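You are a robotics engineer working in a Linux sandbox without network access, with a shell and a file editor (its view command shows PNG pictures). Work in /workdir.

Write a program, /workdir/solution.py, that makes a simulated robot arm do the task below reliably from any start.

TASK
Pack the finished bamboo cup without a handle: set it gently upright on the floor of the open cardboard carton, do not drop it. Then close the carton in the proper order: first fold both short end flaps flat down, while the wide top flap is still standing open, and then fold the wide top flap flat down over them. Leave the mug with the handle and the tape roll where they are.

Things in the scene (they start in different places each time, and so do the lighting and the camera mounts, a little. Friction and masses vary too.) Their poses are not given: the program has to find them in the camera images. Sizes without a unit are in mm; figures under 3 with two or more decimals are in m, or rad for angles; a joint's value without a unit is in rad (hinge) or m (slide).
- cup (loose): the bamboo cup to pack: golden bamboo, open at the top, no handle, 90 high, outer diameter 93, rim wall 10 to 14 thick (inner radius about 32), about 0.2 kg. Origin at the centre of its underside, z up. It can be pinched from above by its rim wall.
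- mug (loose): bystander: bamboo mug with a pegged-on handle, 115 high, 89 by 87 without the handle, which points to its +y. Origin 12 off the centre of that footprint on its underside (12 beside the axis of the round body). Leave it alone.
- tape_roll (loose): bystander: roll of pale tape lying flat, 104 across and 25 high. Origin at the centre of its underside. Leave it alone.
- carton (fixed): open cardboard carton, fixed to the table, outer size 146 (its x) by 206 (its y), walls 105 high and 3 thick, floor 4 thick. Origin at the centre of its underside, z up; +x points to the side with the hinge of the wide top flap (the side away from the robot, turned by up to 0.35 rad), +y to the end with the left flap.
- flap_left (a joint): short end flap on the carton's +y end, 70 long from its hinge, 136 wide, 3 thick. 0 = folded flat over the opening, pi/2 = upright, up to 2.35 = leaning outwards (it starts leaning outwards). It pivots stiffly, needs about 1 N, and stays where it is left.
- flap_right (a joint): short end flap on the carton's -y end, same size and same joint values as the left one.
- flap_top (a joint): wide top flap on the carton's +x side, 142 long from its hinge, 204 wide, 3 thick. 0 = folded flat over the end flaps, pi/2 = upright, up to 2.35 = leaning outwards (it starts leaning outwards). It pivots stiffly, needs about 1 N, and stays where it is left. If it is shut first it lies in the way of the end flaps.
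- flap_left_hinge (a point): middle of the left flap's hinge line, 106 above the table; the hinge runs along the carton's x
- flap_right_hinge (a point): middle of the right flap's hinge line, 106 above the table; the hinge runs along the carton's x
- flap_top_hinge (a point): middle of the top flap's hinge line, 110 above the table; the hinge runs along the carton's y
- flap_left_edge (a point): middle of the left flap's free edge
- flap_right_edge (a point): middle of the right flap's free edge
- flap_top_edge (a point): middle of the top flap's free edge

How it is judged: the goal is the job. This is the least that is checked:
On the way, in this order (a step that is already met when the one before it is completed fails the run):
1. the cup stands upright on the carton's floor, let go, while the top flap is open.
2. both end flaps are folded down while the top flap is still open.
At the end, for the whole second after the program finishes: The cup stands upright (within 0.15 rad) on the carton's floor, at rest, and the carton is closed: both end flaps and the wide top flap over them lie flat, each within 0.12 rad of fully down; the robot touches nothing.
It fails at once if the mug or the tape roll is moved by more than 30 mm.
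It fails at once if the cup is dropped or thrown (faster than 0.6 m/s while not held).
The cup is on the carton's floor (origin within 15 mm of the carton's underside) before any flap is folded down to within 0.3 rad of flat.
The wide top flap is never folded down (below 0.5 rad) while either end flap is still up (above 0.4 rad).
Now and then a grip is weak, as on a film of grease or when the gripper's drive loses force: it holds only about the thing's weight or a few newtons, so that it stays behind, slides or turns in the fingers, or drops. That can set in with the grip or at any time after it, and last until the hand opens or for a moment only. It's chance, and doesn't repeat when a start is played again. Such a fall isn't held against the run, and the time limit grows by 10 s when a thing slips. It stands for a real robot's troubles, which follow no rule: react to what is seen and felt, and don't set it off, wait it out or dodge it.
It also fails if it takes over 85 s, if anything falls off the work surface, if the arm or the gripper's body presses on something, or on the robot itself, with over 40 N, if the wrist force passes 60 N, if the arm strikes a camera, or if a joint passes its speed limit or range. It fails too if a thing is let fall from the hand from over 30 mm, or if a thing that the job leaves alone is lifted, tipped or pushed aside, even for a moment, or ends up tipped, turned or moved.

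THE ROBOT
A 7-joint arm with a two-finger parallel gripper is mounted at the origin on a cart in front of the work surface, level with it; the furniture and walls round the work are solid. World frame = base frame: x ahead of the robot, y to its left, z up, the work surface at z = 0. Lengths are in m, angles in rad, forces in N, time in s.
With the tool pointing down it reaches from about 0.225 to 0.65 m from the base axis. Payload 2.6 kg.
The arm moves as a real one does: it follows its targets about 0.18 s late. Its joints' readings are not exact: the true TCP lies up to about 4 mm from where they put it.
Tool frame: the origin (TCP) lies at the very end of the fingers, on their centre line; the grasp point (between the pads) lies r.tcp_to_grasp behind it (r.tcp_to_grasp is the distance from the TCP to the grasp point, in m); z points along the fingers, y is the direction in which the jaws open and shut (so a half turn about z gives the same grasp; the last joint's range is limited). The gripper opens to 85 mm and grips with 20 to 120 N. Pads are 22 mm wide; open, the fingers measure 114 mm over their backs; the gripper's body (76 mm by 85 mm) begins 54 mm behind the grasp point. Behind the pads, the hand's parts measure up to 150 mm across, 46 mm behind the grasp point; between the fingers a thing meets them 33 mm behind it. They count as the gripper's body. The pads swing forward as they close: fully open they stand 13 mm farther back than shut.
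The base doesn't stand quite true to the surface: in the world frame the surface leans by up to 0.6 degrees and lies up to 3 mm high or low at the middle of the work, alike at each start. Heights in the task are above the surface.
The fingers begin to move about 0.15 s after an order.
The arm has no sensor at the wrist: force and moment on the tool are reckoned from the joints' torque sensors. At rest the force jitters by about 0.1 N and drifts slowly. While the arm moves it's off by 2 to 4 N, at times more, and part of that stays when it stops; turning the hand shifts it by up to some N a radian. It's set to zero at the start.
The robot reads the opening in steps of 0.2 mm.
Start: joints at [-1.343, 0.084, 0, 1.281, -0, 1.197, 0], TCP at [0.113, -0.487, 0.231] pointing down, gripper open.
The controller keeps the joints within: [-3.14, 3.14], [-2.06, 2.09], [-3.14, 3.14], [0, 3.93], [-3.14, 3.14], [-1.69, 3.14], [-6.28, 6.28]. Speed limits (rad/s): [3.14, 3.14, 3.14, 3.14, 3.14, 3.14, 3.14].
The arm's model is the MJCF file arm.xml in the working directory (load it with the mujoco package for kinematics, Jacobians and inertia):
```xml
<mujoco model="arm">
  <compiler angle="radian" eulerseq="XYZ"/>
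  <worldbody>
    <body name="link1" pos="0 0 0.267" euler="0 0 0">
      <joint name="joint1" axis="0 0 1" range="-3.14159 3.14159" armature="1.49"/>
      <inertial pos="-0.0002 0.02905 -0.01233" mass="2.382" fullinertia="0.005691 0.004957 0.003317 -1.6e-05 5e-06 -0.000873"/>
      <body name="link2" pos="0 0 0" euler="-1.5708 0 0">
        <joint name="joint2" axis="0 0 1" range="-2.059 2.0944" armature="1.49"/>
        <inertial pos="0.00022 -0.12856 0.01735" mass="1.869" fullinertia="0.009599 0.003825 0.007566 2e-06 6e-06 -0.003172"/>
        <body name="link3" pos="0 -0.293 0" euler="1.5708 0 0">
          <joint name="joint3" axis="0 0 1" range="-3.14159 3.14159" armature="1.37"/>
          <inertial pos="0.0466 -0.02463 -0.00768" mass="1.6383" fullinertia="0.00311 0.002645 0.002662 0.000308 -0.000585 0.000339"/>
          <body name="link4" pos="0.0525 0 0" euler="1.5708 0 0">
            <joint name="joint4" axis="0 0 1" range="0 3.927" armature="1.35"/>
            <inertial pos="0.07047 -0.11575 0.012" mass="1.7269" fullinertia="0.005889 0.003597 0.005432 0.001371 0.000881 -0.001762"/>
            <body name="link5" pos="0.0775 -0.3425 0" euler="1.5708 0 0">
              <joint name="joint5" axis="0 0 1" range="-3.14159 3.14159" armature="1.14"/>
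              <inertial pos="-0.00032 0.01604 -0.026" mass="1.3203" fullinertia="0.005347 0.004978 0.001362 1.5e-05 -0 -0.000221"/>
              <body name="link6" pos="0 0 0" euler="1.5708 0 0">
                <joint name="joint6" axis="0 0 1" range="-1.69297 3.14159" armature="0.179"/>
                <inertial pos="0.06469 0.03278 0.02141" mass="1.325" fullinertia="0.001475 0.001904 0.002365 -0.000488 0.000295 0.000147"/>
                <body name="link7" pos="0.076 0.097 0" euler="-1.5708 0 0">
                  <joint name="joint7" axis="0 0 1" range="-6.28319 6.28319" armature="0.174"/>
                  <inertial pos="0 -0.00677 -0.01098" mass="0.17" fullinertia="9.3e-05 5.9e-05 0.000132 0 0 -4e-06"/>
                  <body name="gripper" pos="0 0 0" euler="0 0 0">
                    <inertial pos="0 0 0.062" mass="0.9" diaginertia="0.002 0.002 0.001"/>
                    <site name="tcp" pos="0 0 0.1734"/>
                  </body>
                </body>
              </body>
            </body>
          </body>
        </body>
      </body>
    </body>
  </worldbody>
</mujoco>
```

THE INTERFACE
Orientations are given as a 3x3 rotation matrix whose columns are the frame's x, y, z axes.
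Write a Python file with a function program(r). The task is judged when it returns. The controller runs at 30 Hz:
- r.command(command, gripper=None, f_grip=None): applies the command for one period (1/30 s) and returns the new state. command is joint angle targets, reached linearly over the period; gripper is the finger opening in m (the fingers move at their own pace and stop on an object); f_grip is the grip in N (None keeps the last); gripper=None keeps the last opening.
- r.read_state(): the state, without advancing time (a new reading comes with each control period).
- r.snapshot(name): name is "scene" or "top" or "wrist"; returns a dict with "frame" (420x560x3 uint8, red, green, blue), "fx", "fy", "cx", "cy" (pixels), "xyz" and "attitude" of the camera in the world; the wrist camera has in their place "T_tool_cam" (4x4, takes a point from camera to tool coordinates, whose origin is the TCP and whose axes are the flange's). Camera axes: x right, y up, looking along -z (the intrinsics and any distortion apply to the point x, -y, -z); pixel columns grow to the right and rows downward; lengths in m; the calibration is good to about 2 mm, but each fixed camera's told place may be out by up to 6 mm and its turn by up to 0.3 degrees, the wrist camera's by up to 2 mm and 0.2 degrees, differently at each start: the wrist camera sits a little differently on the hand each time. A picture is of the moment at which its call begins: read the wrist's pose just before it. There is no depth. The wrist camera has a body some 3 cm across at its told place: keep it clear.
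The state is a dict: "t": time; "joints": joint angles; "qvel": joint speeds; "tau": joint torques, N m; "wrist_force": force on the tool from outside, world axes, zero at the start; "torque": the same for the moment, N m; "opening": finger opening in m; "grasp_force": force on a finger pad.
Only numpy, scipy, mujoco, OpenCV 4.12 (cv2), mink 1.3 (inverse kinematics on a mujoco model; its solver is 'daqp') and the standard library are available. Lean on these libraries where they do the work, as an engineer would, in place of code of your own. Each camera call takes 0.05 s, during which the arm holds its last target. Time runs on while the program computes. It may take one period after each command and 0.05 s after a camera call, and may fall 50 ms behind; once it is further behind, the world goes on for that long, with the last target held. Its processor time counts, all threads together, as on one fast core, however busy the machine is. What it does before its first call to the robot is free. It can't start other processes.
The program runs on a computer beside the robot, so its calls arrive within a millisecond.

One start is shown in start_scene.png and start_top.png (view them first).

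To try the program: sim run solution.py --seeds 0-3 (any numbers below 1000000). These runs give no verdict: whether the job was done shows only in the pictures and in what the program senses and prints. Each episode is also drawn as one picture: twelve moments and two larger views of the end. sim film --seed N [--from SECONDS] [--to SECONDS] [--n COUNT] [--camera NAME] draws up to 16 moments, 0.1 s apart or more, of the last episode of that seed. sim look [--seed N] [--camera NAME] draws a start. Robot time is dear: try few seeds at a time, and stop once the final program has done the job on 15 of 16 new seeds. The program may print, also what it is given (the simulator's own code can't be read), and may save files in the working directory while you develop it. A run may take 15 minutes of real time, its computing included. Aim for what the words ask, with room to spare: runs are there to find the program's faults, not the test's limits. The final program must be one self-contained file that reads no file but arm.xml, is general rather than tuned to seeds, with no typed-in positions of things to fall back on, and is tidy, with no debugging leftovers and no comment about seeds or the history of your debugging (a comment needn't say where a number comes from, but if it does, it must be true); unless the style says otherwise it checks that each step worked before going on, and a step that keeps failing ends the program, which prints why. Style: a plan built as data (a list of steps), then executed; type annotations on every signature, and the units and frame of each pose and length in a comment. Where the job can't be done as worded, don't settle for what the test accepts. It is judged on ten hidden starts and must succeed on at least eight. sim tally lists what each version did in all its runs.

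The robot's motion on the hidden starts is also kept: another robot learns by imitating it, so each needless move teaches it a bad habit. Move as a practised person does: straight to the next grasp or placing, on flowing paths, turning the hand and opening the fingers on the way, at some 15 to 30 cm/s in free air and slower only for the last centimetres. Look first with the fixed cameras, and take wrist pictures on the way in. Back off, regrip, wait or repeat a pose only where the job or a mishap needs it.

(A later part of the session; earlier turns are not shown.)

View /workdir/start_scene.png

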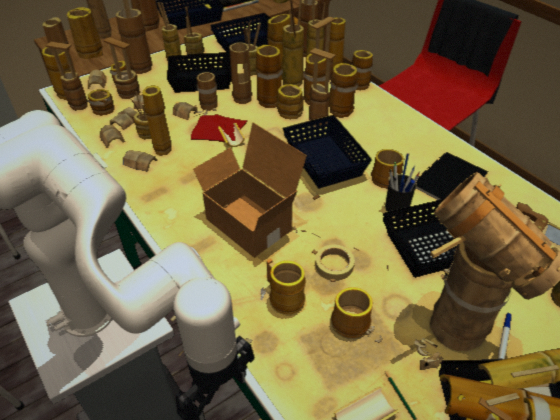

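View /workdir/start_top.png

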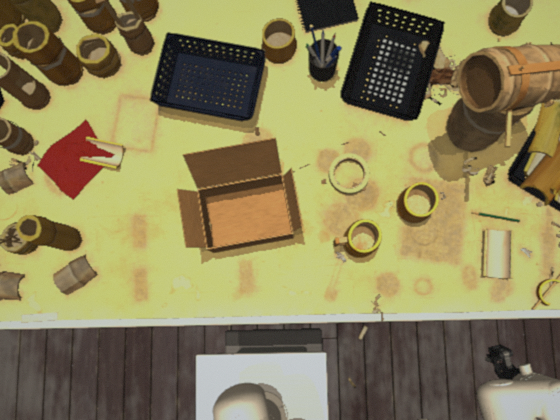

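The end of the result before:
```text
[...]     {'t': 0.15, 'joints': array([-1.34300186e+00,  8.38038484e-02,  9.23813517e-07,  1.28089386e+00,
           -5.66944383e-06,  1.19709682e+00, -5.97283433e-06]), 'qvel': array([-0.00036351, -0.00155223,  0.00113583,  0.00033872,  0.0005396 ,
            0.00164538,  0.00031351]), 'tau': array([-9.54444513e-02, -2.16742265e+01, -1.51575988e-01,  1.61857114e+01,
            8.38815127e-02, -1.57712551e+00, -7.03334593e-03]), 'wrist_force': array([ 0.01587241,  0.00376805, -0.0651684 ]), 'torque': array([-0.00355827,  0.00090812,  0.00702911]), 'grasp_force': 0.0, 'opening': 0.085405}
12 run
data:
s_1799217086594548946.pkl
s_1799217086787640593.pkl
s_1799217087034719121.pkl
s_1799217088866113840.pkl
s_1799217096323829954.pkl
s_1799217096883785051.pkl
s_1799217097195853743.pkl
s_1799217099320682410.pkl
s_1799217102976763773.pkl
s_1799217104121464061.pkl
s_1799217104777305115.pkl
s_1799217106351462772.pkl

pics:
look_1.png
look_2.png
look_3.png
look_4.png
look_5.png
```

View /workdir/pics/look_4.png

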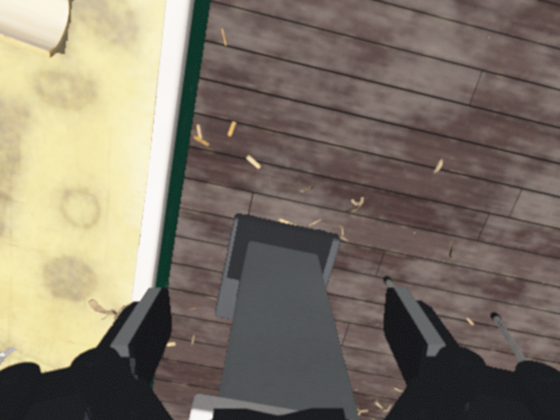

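```bash
cd /workdir; cat > mont.py <<'E'
import pickle,glob,cv2,numpy as np
D=[pickle.load(open(f,'rb')) for f in sorted(glob.glob('data/s_*.pkl'))]
print(D[0]['top'].keys())
for n,(a,b,c,d) in dict(top=(90,330,120,500),scene=(100,370,140,470)).items():
    ims=[cv2.resize(x[n]['frame'][a:b,c:d,::-1],None,fx=1.6,fy=1.6,interpolation=cv2.INTER_CUBIC) for x in D]
    cv2.imwrite(f'pics/m_{n}.png',np.vstack([np.hstack(ims[i:i+3]) for i in range(0,12,3)]))
E
python mont.py
```

View /workdir/pics/m_top.png

View /workdir/pics/m_scene.png

```text
dict_keys(['frame', 'fx', 'fy', 'cx', 'cy', 'xyz', 'attitude'])
```

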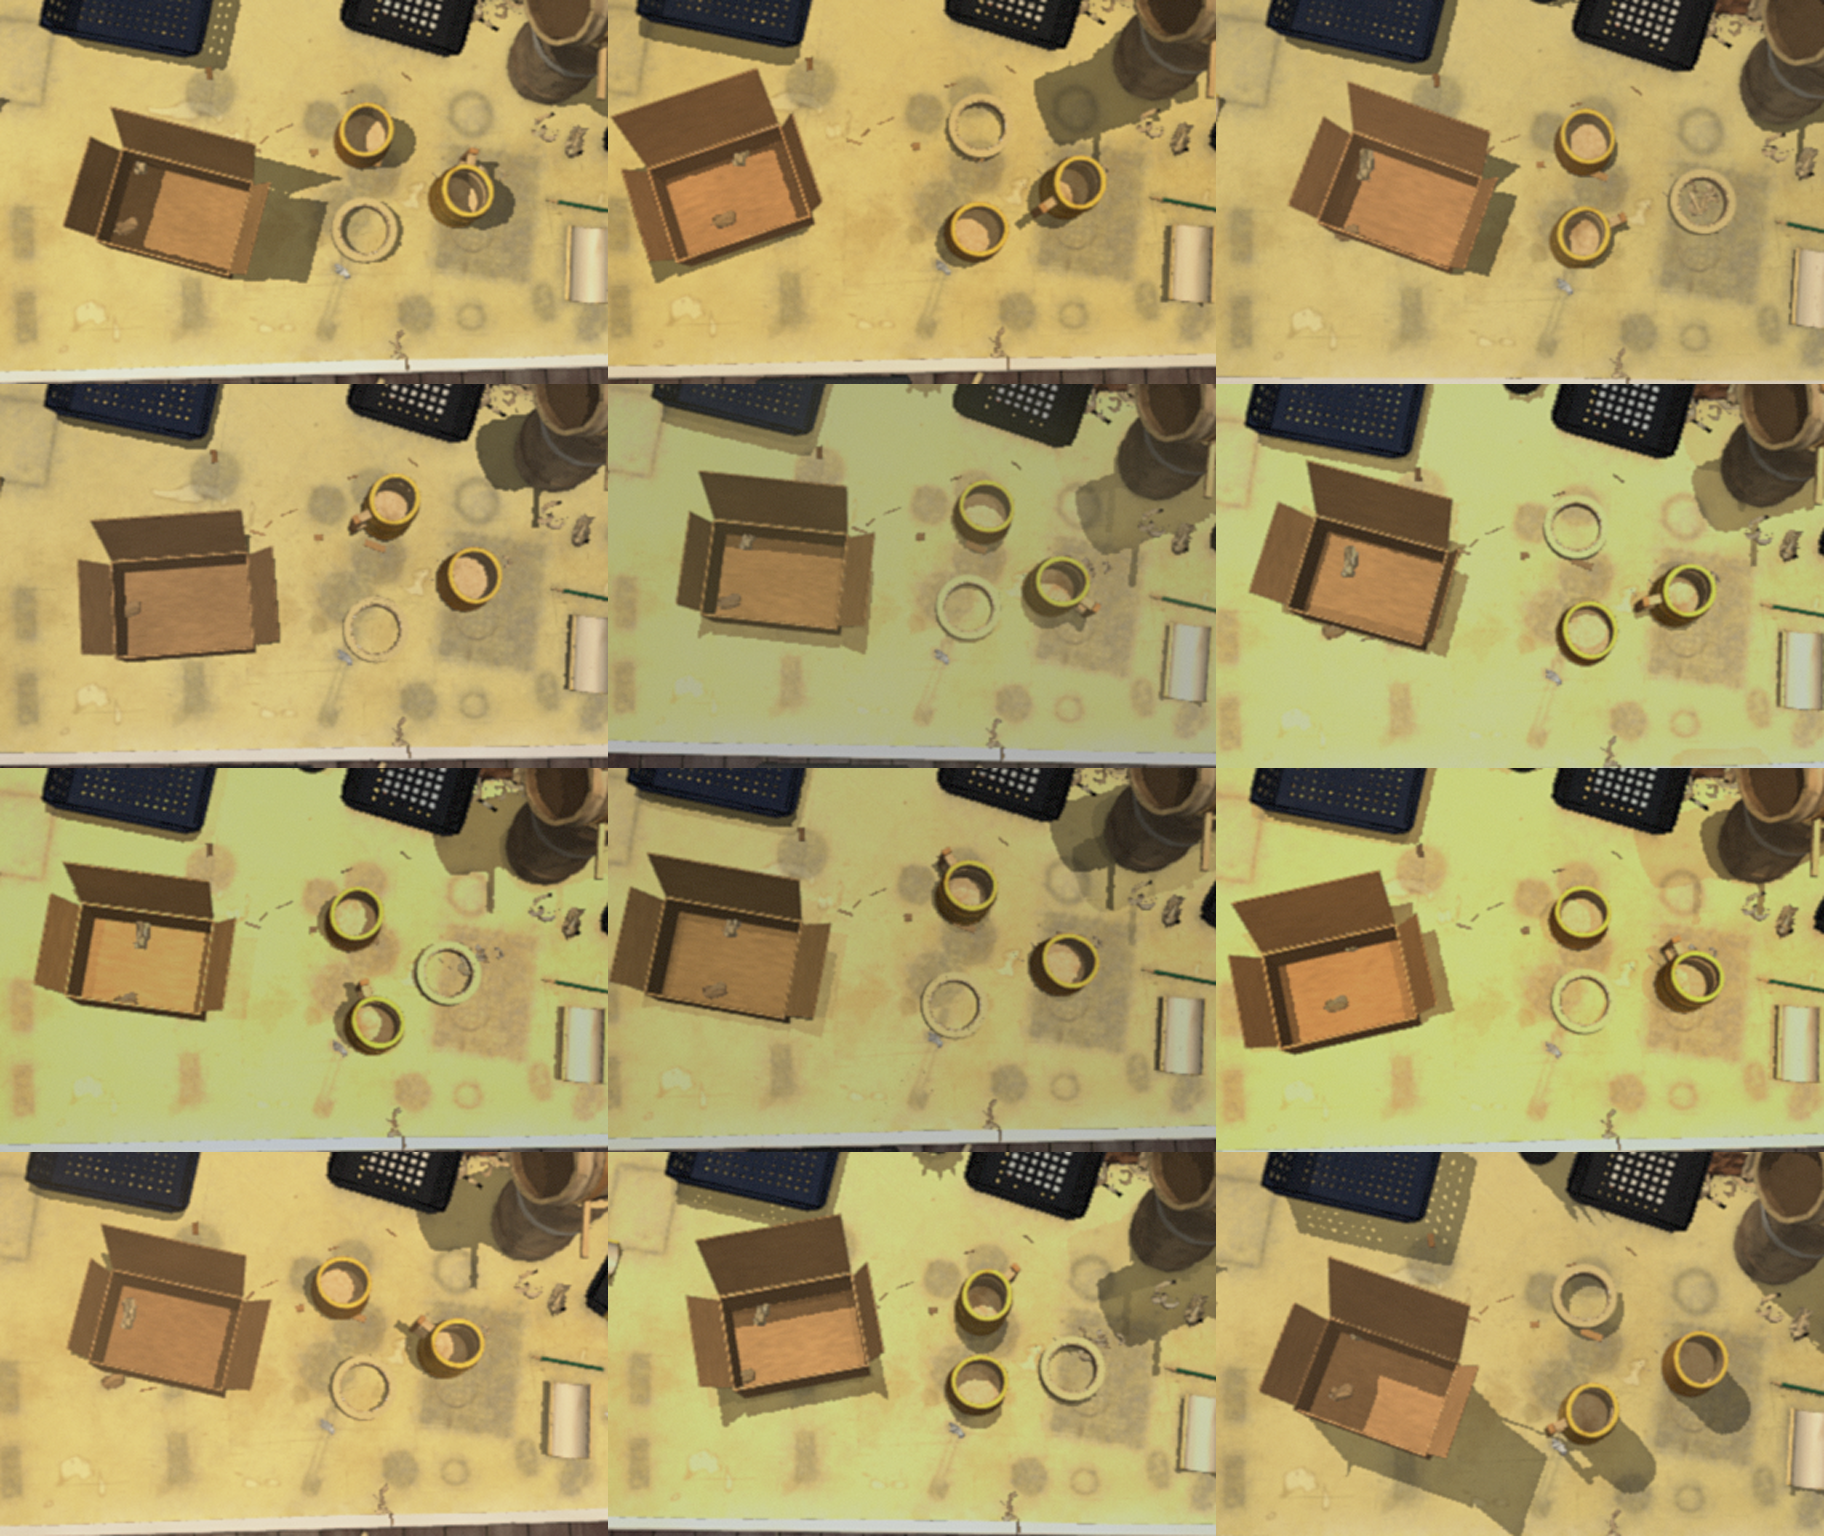

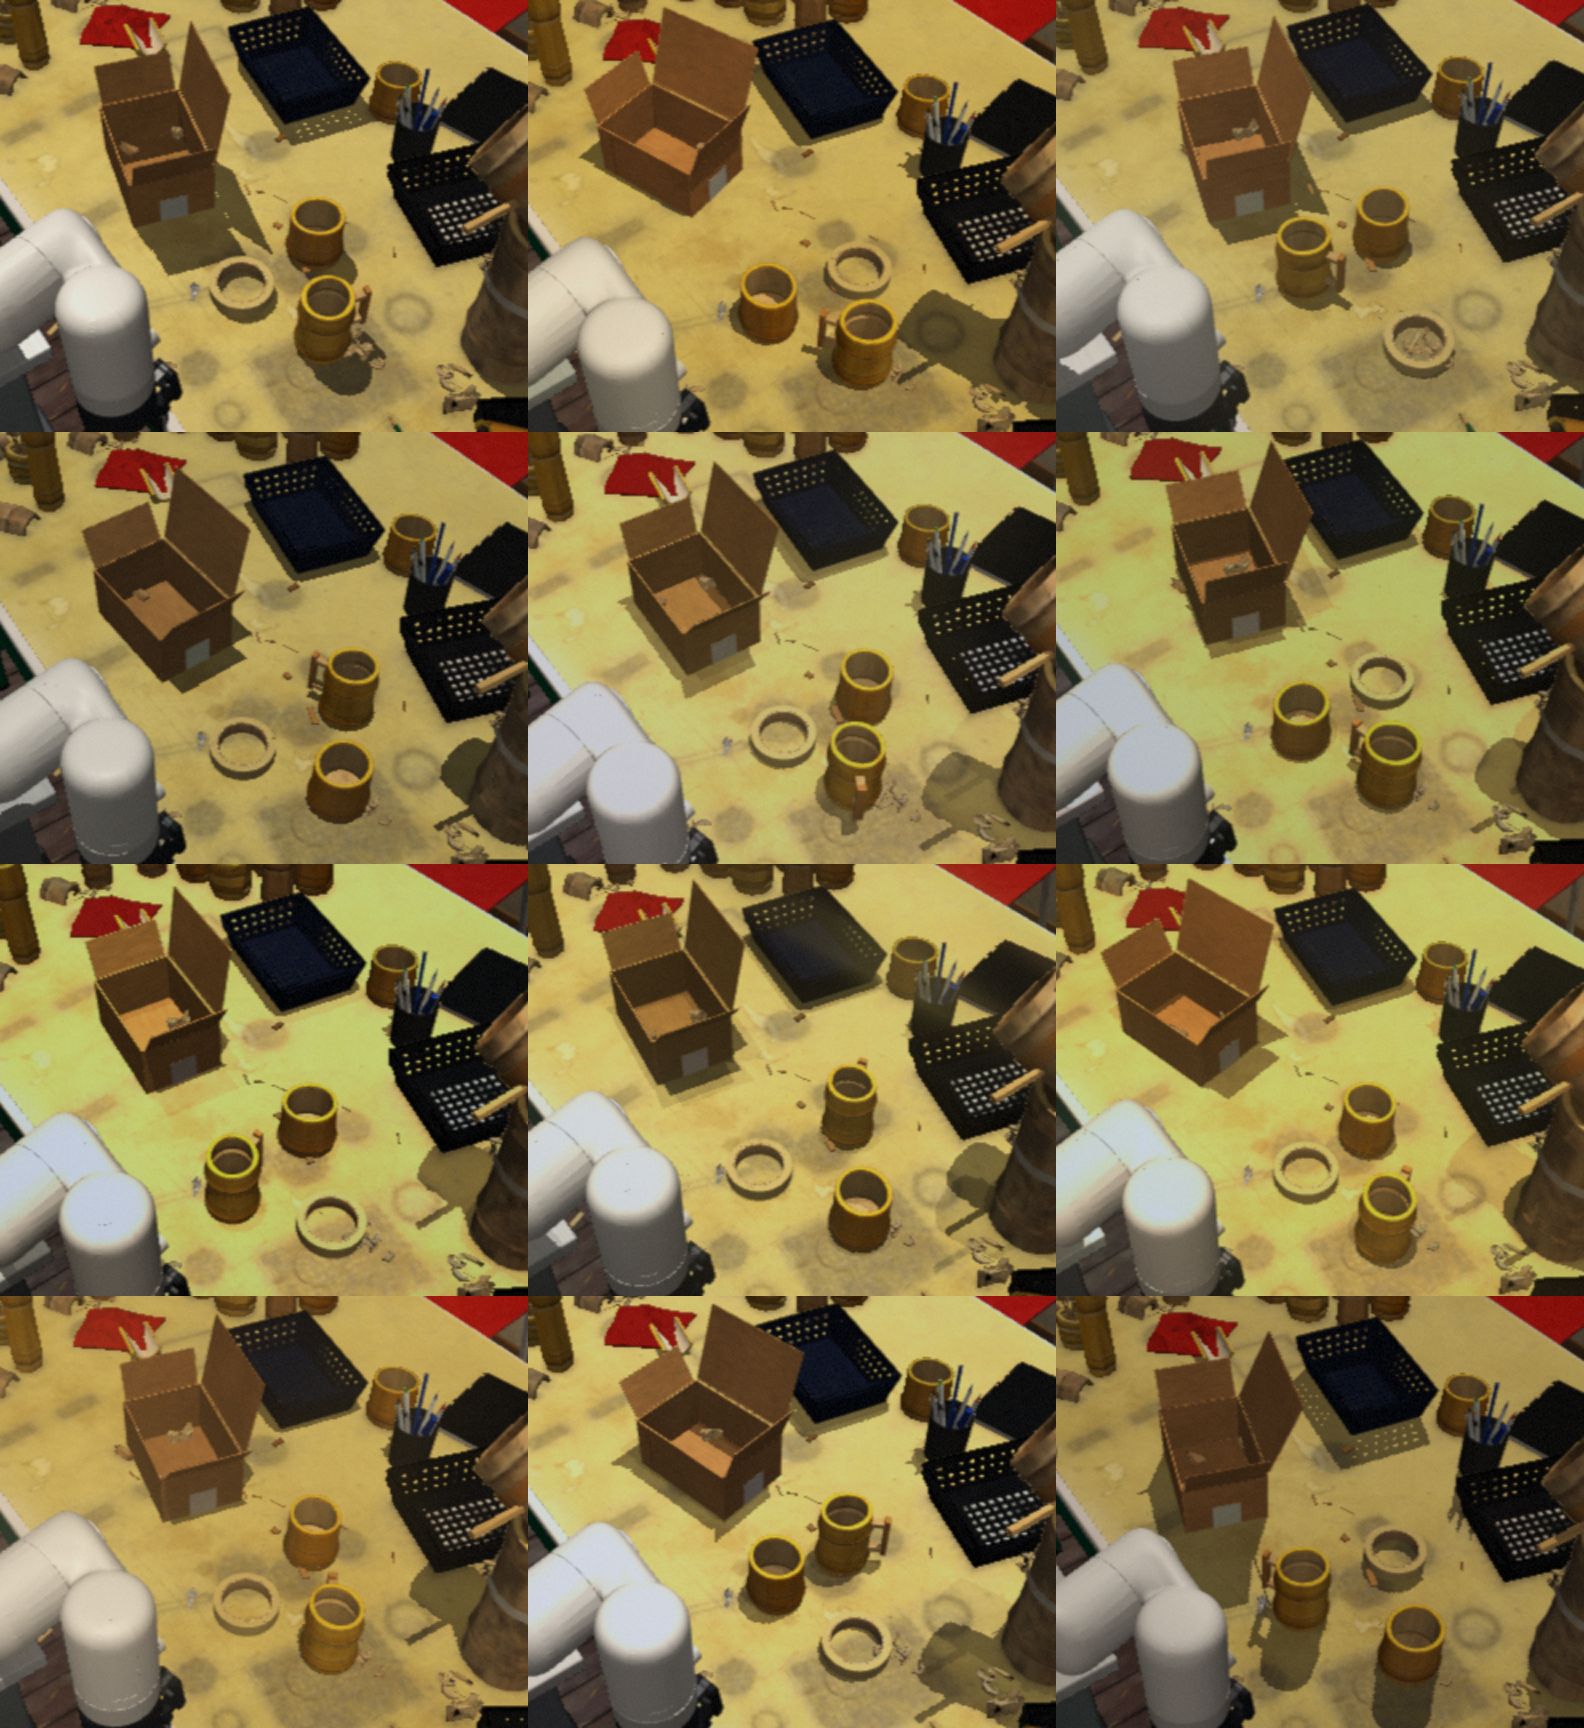

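```bash
cd /workdir; cat > feat.py <<'E'
import pickle,glob,cv2,numpy as np
D=[pickle.load(open(f,'rb')) for f in sorted(glob.glob('data/s_*.pkl'))]
rows=[]
for i,n,(a,b,c,d) in [(0,'top',(110,300,130,470)),(4,'top',(110,300,130,470)),(9,'top',(110,300,130,470)),(11,'scene',(110,360,140,480)),(7,'scene',(110,360,140,480))]:
    im=D[i][n]['frame'][a:b,c:d].astype(np.float32)+4
    R,G,B=im.transpose(2,0,1)
    f1=np.log(R/G); f2=np.log(G/B)
    g=lambda x,lo,hi: cv2.applyColorMap(np.clip((x-lo)/(hi-lo)*255,0,255).astype(np.uint8),cv2.COLORMAP_TURBO)
    rows.append(np.hstack([D[i][n]['frame'][a:b,c:d,::-1],g(f1,-.1,.7),g(f2,0.2,1.8)]))
cv2.imwrite('pics/f.png',cv2.resize(np.vstack(rows),None,fx=1.7,fy=1.7,interpolation=cv2.INTER_NEAREST))
E
python feat.py
```

View /workdir/pics/f.png

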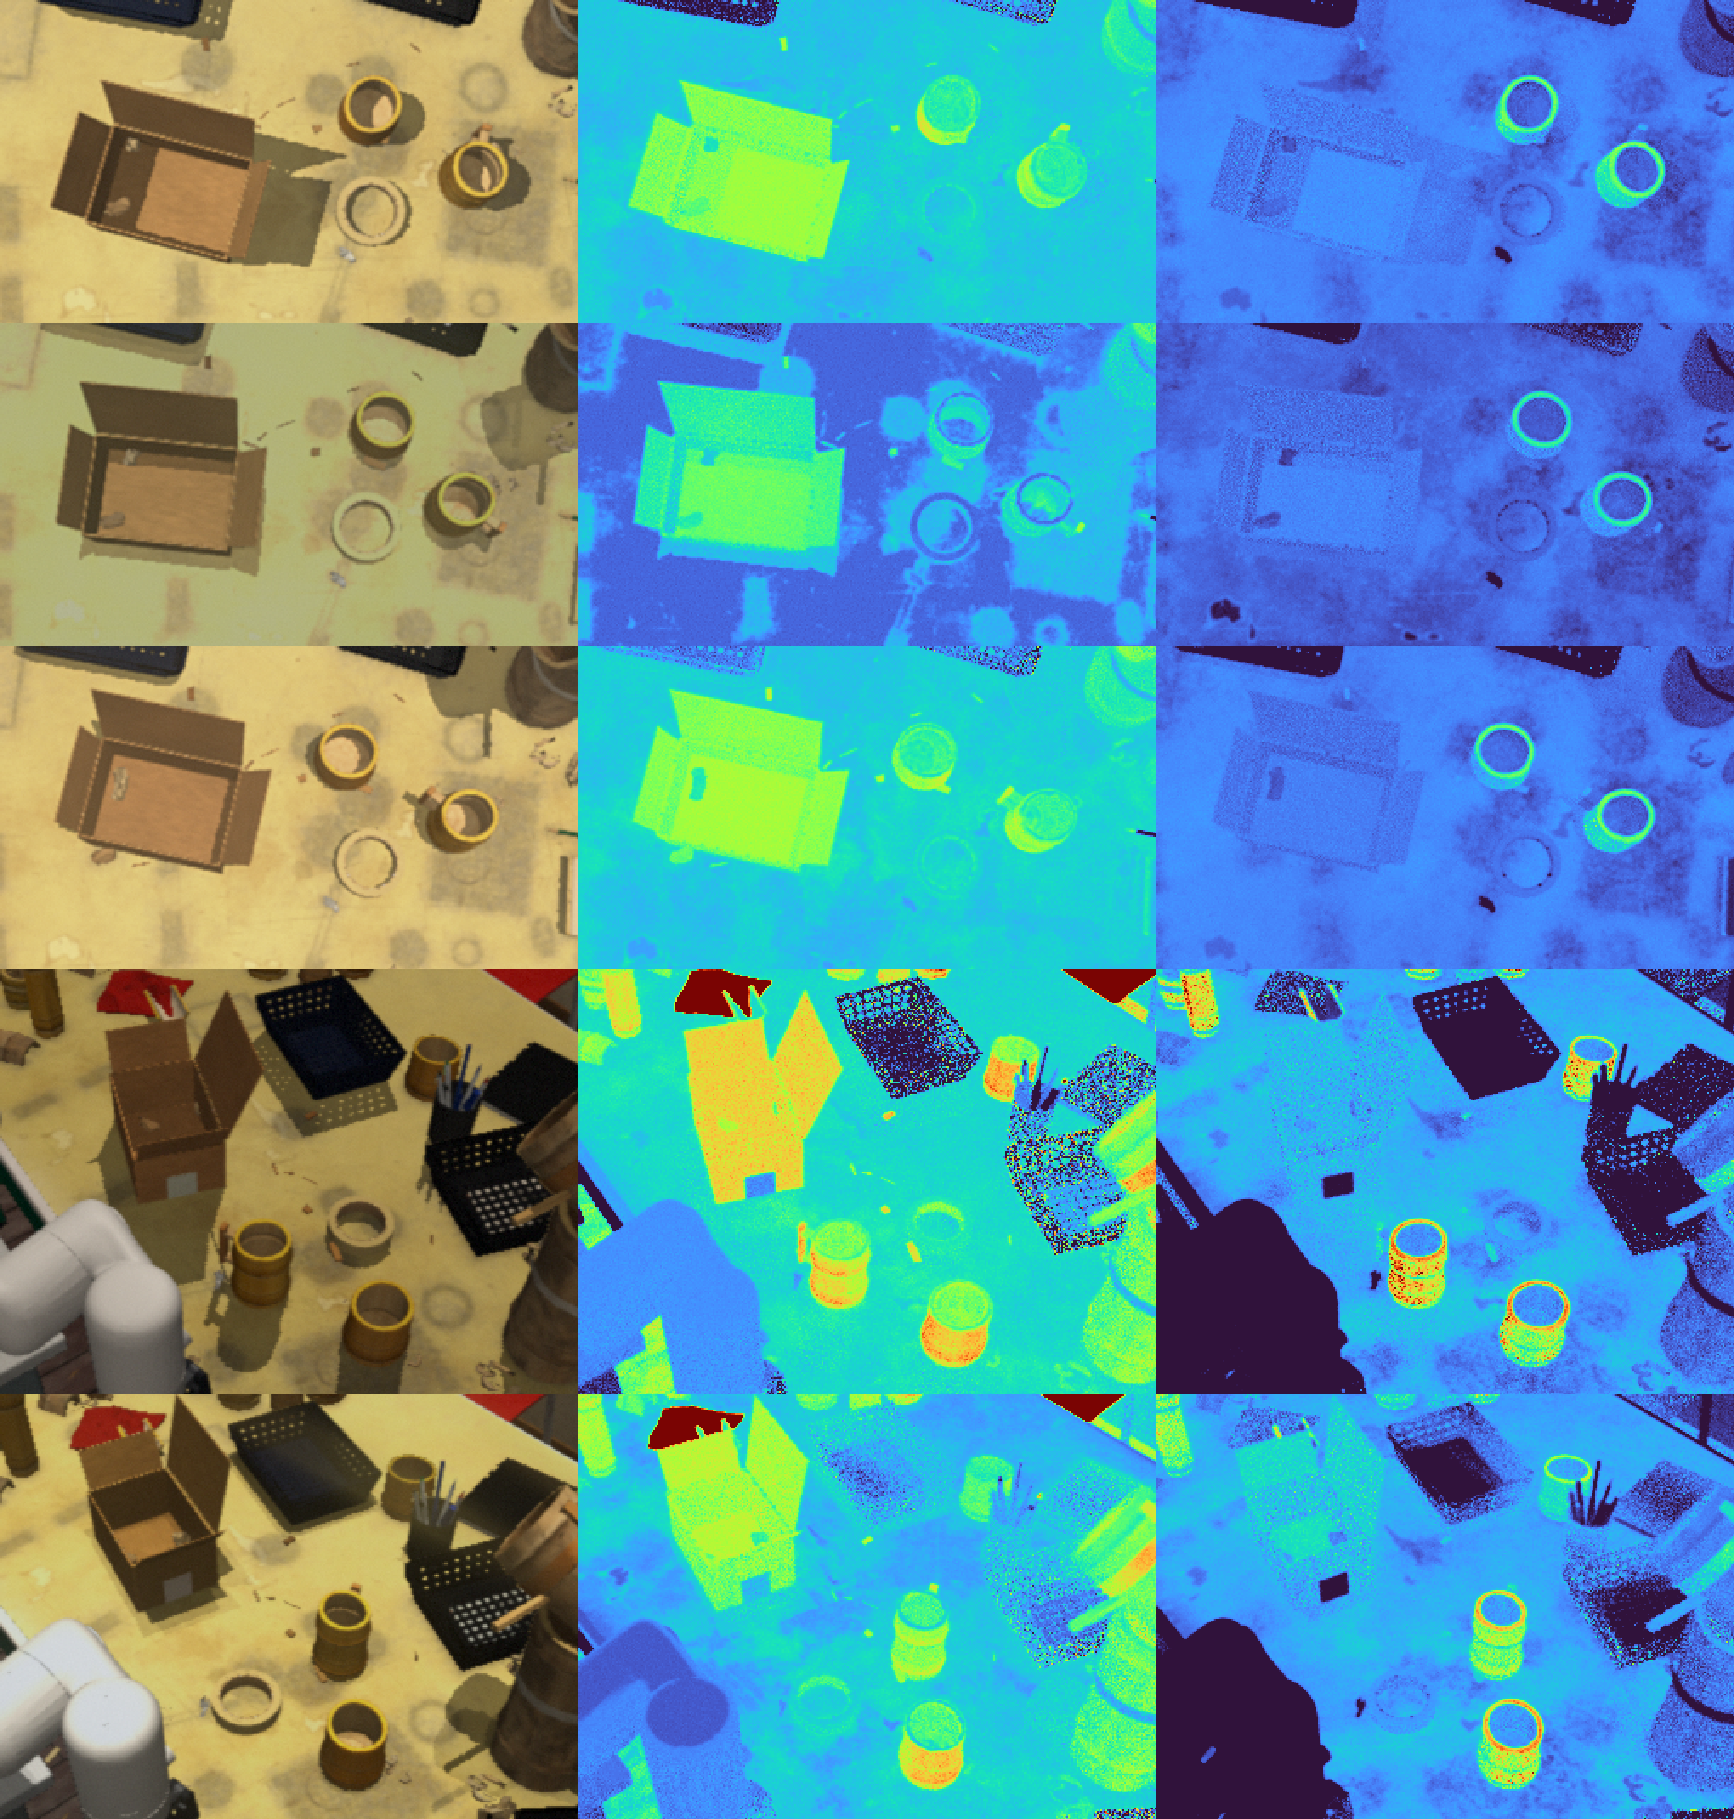

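```bash
cd /workdir; cat > vis.py <<'E'
from __future__ import annotations
from dataclasses import dataclass, field
from typing import Any, Callable
import cv2, numpy as np
from scipy.optimize import least_squares
from scipy.ndimage import map_coordinates
cv2.setNumThreads(1)
Array = np.ndarray
CUP_HEIGHT=.09; MOUTH_RADIUS=.034; RIM_RADIUS=.043; MUG_HEIGHT=.115
CARTON_HALF=np.array([.073,.103]); WALL_HEIGHT=.105
REACH=(.225,.65)

@dataclass(frozen=True)
class Flap:
    name:str; outward:tuple; hinge_out:float; hinge_z:float; length:float; width:float
RIGHT=Flap('right',(0,-1),.1015,.106,.07,.136)
LEFT=Flap('left',(0,1),.1015,.106,.07,.136)
TOP=Flap('top',(1,0),.0715,.110,.142,.204)
FLAPS=(RIGHT,LEFT,TOP)

class View:
    def __init__(self, shot, origin, attitude):
        self.origin=np.asarray(origin,float); self.attitude=np.asarray(attitude,float)
        self.focal=np.array([shot['fx'],shot['fy']]); self.centre=np.array([shot['cx'],shot['cy']])
        self.frame=shot['frame']
        log=cv2.log(cv2.GaussianBlur(shot['frame'].astype(np.float32),(0,0),.7)+6)
        red=log[...,0]-log[...,1]
        self.brown=np.where(red>.8,0,np.maximum(red,-.1)).astype(np.float32)
        self.gold=np.maximum(log[...,1]-log[...,2],0)
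    def project(self,p):
        c=(p-self.origin)@self.attitude
        return self.centre+self.focal*c[...,:2]*[-1,1]/c[...,2:]
    def rectify(self,img,xs,ys,z):
        g=np.stack(np.broadcast_arrays(xs[:,None],ys[None,:],z),-1)
        return cv2.remap(img,self.project(g).astype(np.float32),None,cv2.INTER_LINEAR,borderMode=cv2.BORDER_REPLICATE)

def to_world(p,pts):
    c,s=np.cos(p[2]),np.sin(p[2])
    return pts@np.array([[c,s,0],[-s,c,0],[0,0,1]])+[p[0],p[1],0]
def faces(p):
    ring=CARTON_HALF*np.array([[1,1],[-1,1],[-1,-1],[1,-1]])
    lo=np.c_[ring,np.zeros(4)]; hi=lo+[0,0,WALL_HEIGHT]
    q=[lo]+[np.array([lo[i-1],lo[i],hi[i],hi[i-1]]) for i in range(4)]
    for f,a in zip(FLAPS,p[3:6]):
        o=np.array([*f.outward,0.]); side=np.array([-o[1],o[0],0])*f.width/2
        h=o*f.hinge_out+[0,0,f.hinge_z]; e=h+f.length*(-o*np.cos(a)+[0,0,np.sin(a)])
        q.append(np.array([h-side,h+side,e+side,e-side]))
    return to_world(p,np.array(q))
def edge_points(quads):
    t=np.linspace(.08,.92,10)[:,None,None,None]
    return (quads*(1-t)+np.roll(quads,-1,1)*t).reshape(-1,3)

def find_edges(img,px,n,reach,min_step):
    s=np.arange(-reach-1,reach+1.01,.5)
    at=px[:,None]+n[:,None]*s[:,None]
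    prof=cv2.remap(img,at.astype(np.float32),None,cv2.INTER_LINEAR,borderMode=cv2.BORDER_REPLICATE)
    drop=prof[:,:-4]-prof[:,4:]
    k=np.clip(drop.argmax(1),1,drop.shape[1]-2); i=np.arange(len(k))
    a,b,c=drop[i,k-1],drop[i,k],drop[i,k+1]
    off=s[k+2]+.5*np.clip(.5*(a-c)/np.minimum(a-2*b+c,-1e-6),-1,1)
    return px+n*off[:,None], b>min_step

def outline(view,p):
    q=view.project(faces(p))
    mask=np.zeros(view.brown.shape,np.uint8)
    for x in q: cv2.fillConvexPoly(mask,np.round(x*16).astype(np.int32),1,shift=4)
    px=view.project(edge_points(faces(p)))
    d=np.roll(q,-1,1)-q
    n=np.tile((d[...,::-1]*[1,-1]/(np.linalg.norm(d,axis=-1,keepdims=True)+1e-9)).reshape(-1,2),(10,1))
    a,b=(map_coordinates(mask,(px+k*n).T[::-1],order=0).astype(int) for k in (-2,2))
    idx=np.flatnonzero(a!=b)
    return idx,px[idx],n[idx]*(a-b)[idx,None]

def coarse_carton(top):
    step=.006
    xs=np.arange(.1,.8,step); ys=np.arange(-.7,.7,step)
    img=top.rectify(top.brown,xs,ys,WALL_HEIGHT)
    best=(-1,None)
    for yaw in np.linspace(-.35,.35,7):
        q=faces([0,0,yaw,2.05,2.05,2.05])[...,:2]
        t=np.zeros((61,61),np.float32)
        for x in q: cv2.fillConvexPoly(t,np.round((x[:,::-1]/step+30)*16).astype(np.int32),1,shift=4)
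        _,s,_,(j,i)=cv2.minMaxLoc(cv2.matchTemplate(img,t,cv2.TM_CCOEFF_NORMED))
        if s>best[0]: best=(s,np.array([xs[i+30],ys[j+30],yaw,2.05,2.05,2.05]))
    return best

def fit_carton(top,scene,p,reaches=(10,7,4,2.5)):
    p=np.r_[p,0,0]
    for reach in reaches:
        obs=[]
        for v,sh in ((top,0),(scene,1)):
            idx,px,n=outline(v,p)
            e,ok=find_edges(v.brown,px+sh*p[6:],n,reach,.06)
            obs.append((v,sh,idx[ok],e[ok],n[ok],len(ok)))
        def res(x):
            pts=edge_points(faces(x))
            return np.concatenate([((v.project(pts[i])+sh*x[6:]-e)*n).sum(1) for v,sh,i,e,n,_ in obs]+[x[6:]/5])
        f=least_squares(res,p,loss='soft_l1',f_scale=.5,x_scale=[.002,.002,.02,.03,.03,.02,1,1],max_nfev=8,ftol=1e-3)
        p=f.x
    return p,(abs(f.fun)<1.2).sum()/sum(o[-1] for o in obs)

def ring_score(view,xs,ys,z):
    step=xs[1]-xs[0]; k=int(.05/step)
    r=np.hypot(*np.mgrid[-k:k+1,-k:k+1])*step
    rim=(r>MOUTH_RADIUS)&(r<RIM_RADIUS); mouth=(r<MOUTH_RADIUS-.002)&(r>MOUTH_RADIUS-.012)
    return cv2.filter2D(view.rectify(view.gold,xs,ys,z),-1,(rim/rim.sum()-mouth/mouth.sum()).astype(np.float32))
def circle(c,r,n=48):
    a=np.linspace(0,2*np.pi,n,endpoint=False)
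    return c+r*np.c_[np.cos(a),np.sin(a),0*a]
def fit_mouth(views,c,reaches):
    p=np.r_[c,MOUTH_RADIUS]
    for reach in reaches:
        obs=[]
        for v in views:
            px=v.project(circle(p[:3],p[3])); n=v.project(circle(p[:3],p[3]-.001))-px; n/=np.linalg.norm(n,axis=1)[:,None]
            e,ok=find_edges(v.gold,px,n,reach,.12); obs.append((v,e,n,ok))
        f=least_squares(lambda x:np.concatenate([((v.project(circle(x[:3],x[3]))-e)*n).sum(1)[ok] for v,e,n,ok in obs]),p,loss='soft_l1',f_scale=.5,x_scale=.002,max_nfev=10)
        p=f.x
    return p,(abs(f.fun)<1).sum()/48/len(views)
def find_rims(top,scene):
    xs=np.arange(.15,.72,.003); ys=np.arange(-.65,.65,.003)
    s=ring_score(top,xs,ys,.1)
    peaks=np.argwhere((s==cv2.dilate(s,np.ones((21,21))))&(s>.15))
    out=[]
    for i,j in peaks:
        c=np.array([xs[i],ys[j],.1]); ray=c-top.origin
        cs=[c+ray*(z-.1)/ray[2] for z in np.arange(.06,.145,.004)]
        sc=[np.mean(map_coordinates(scene.gold,scene.project(circle(x,.039)).T[::-1],order=1)-map_coordinates(scene.gold,scene.project(circle(x,.028)).T[::-1],order=1)) for x in cs]
        p,q=fit_mouth([top,scene],cs[np.argmax(sc)],(3,2))
        out.append((p,q,s[i,j],max(sc)))
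    return out
E
cat > tv.py <<'E'
import pickle,glob,time
from vis import *
np.set_printoptions(precision=4,suppress=True,linewidth=200)
D=[pickle.load(open(f,'rb')) for f in sorted(glob.glob('data/s_*.pkl'))]
T=[]
for d in D:
    t=time.process_time()
    top,scene=[View(d[n],d[n]['xyz'],d[n]['attitude']) for n in('top','scene')]
    s,p0=coarse_carton(top); t1=time.process_time()
    p,q=fit_carton(top,scene,p0); t2=time.process_time()
    scene.centre=scene.centre+p[6:]
    rims=find_rims(top,scene)
    print(round(s,2),p0[:3],p,round(q,2),np.array([t1-t,t2-t1,time.process_time()-t2]))
    for r in rims: print('    ',r[0],np.array(r[1:]))
    ims=[]
    for v,(a,b,c,e) in ((top,(110,290,130,330)),(scene,(100,280,140,340))):
        im=cv2.resize(v.frame[...,::-1],None,fx=2.2,fy=2.2,interpolation=cv2.INTER_CUBIC)
        for x in v.project(faces(p)): cv2.polylines(im,[np.round(((x+.5)*2.2-.5)*16).astype(np.int32)],True,(255,255,0),1,cv2.LINE_AA,4)
        ims.append(im[int(a*2.2):int(a*2.2)+396,int(c*2.2):int(c*2.2)+440])
    T.append(np.hstack(ims))
cv2.imwrite('pics/f.png',np.vstack([np.hstack(T[i:i+2]) for i in range(0,8,2)]))
E
OMP_NUM_THREADS=1 python tv.py
```

View /workdir/pics/f.png

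```text
0.91 [ 0.478   0.062  -0.2333] [ 0.4781  0.0551 -0.2914  2.0773  2.0805  2.245  -3.2264 -0.1397] 0.73 [0.0868 0.055  0.0446]
     [ 0.4909 -0.3856  0.1175  0.0304] [0.9062 0.272  0.35  ]
     [ 0.5943 -0.2424  0.0926  0.0335] [1.     0.3536 0.6117]
0.87 [0.49  0.128 0.35 ] [ 0.4874  0.1228  0.3121  1.9268  1.8941  1.9185  2.7088 -0.4434] 0.92 [0.0151 0.0448 0.0806]
     [ 0.4294 -0.2459  0.0855  0.0343] [0.8542 0.3487 0.5241]
     [ 0.4928 -0.3925  0.1117  0.0306] [0.8021 0.2423 0.3034]
     [ 0.5578 -0.6238  0.1048  0.0313] [0.2812 0.1901 0.2178]
     [ 0.7011 -0.3448  0.1429  0.0339] [0.1667 0.1621 0.0861]
0.95 [ 0.508  0.056 -0.35 ] [ 0.5055  0.0466 -0.3431  1.9576  2.0919  1.8369 -1.8303 -1.0816] 0.9 [0.0163 0.0573 0.0478]
     [ 0.4543 -0.2225  0.1126  0.0311] [0.9792 0.2628 0.3422]
     [ 0.6052 -0.2333  0.0871  0.0339] [1.     0.3226 0.5481]
0.91 [0.454  0.038  0.1167] [ 0.4581  0.0394  0.0544  2.1526  2.1343  1.7871 -1.2195 -0.9238] 0.83 [0.014  0.0366 0.0605]
     [ 0.4971 -0.4007  0.0916  0.0339] [0.9688 0.3431 0.6513]
     [ 0.5725 -0.6452  0.1176  0.036 ] [0.1979 0.1981 0.2515]
     [ 0.61   -0.2804  0.1163  0.0306] [0.9792 0.2517 0.2955]
0.88 [ 0.496   0.056  -0.1167] [ 0.4935  0.0541 -0.0917  2.2732  1.8924  1.8392 -0.5233 -2.4121] 0.76 [0.0124 0.0524 0.0416]
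     [ 0.4897 -0.3758  0.1169  0.0308] [0.9688 0.2043 0.3447]
     [ 0.6078 -0.2664  0.0909  0.0338] [0.9896 0.2873 0.5197]
0.89 [ 0.526  0.092 -0.35 ] [ 0.52    0.0733 -0.3012  1.9093  2.218   1.8949 -0.3133 -0.5267] 0.8 [0.0178 0.0401 0.0775]
     [ 0.4385 -0.2524  0.0869  0.0336] [0.8333 0.3449 0.457 ]
     [ 0.4895 -0.3971  0.1142  0.0301] [0.7188 0.2465 0.1678]
     [ 0.5638 -0.624   0.0905  0.0308] [0.1771 0.1597 0.1653]
     [ 0.7034 -0.3524  0.1424  0.0324] [0.1458 0.1715 0.0516]
0.87 [ 0.508   0.104  -0.1167] [ 0.5152  0.1008 -0.1588  2.1325  2.0245  1.7199 -0.5344 -0.6195] 0.87 [0.012  0.057  0.1107]
     [ 0.4107 -0.2531  0.1122  0.0306] [0.7604 0.2617 0.3082]
     [ 0.5807 -0.2303  0.0888  0.0331] [0.8646 0.3407 0.4699]
     [ 0.571  -0.6437  0.122   0.0374] [0.2604 0.1625 0.2904]
     [0.5966 0.4379 0.0682 0.0343] [0.3125 0.158  0.162 ]
     [ 0.697  -0.3508  0.1491  0.033 ] [0.2083 0.1535 0.0581]
0.85 [ 0.496   0.11   -0.1167] [ 0.5022  0.1118 -0.2001  2.3249  2.0892  1.7681 -1.0135 -0.0458] 0.87 [0.0136 0.0463 0.0415]
     [ 0.4917 -0.4011  0.0856  0.034 ] [0.9062 0.3489 0.6256]
     [ 0.6026 -0.2522  0.1122  0.0305] [0.9271 0.2899 0.241 ]
0.84 [0.484  0.122  0.2333] [ 0.4771  0.1174  0.199   2.1078  2.1018  1.8827  1.3416 -1.6865] 0.88 [0.0125 0.0424 0.0817]
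     [ 0.4752 -0.4148  0.1171  0.0308] [0.8229 0.2604 0.2682]
     [ 0.5732 -0.6455  0.1158  0.0354] [0.2083 0.2057 0.1515]
     [ 0.5829 -0.2534  0.0914  0.0336] [0.8854 0.365  0.4348]
     [0.5963 0.4373 0.0685 0.0338] [0.1771 0.1612 0.0687]
     [ 0.7332 -0.3781  0.0822  0.0247] [0.2396 0.1581 0.0111]
0.92 [ 0.526   0.044  -0.2333] [ 0.5274  0.0432 -0.2486  2.2626  1.8686  1.7846  0.5955 -2.7369] 0.91 [0.0139 0.0524 0.0499]
     [ 0.4931 -0.393   0.113   0.0311] [0.9479 0.2357 0.3712]
     [ 0.5702 -0.6266  0.089   0.0294] [0.1875 0.1541 0.1875]
     [ 0.5966 -0.2292  0.0879  0.034 ] [0.9792 0.3197 0.525 ]
0.84 [0.526  0.062  0.1167] [ 0.5275  0.0512  0.19    1.9381  2.1657  1.9302 -3.7855 -0.8974] 0.93 [0.0114 0.0389 0.0396]
     [ 0.4548 -0.2311  0.0861  0.0338] [0.9896 0.3561 0.6997]
     [ 0.5831 -0.2406  0.1128  0.0303] [0.9271 0.2566 0.3213]
0.89 [ 0.46  0.08 -0.35] [ 0.4532  0.071  -0.338   2.1179  2.1676  1.9915  0.3587  0.8637] 0.88 [0.012  0.0401 0.0528]
     [ 0.4187 -0.2442  0.1166  0.0308] [0.9896 0.279  0.3677]
     [ 0.4981 -0.409   0.0932  0.0337] [0.9792 0.343  0.6359]
     [ 0.7194 -0.3668  0.0895  0.0332] [0.1667 0.1679 0.0905]
```

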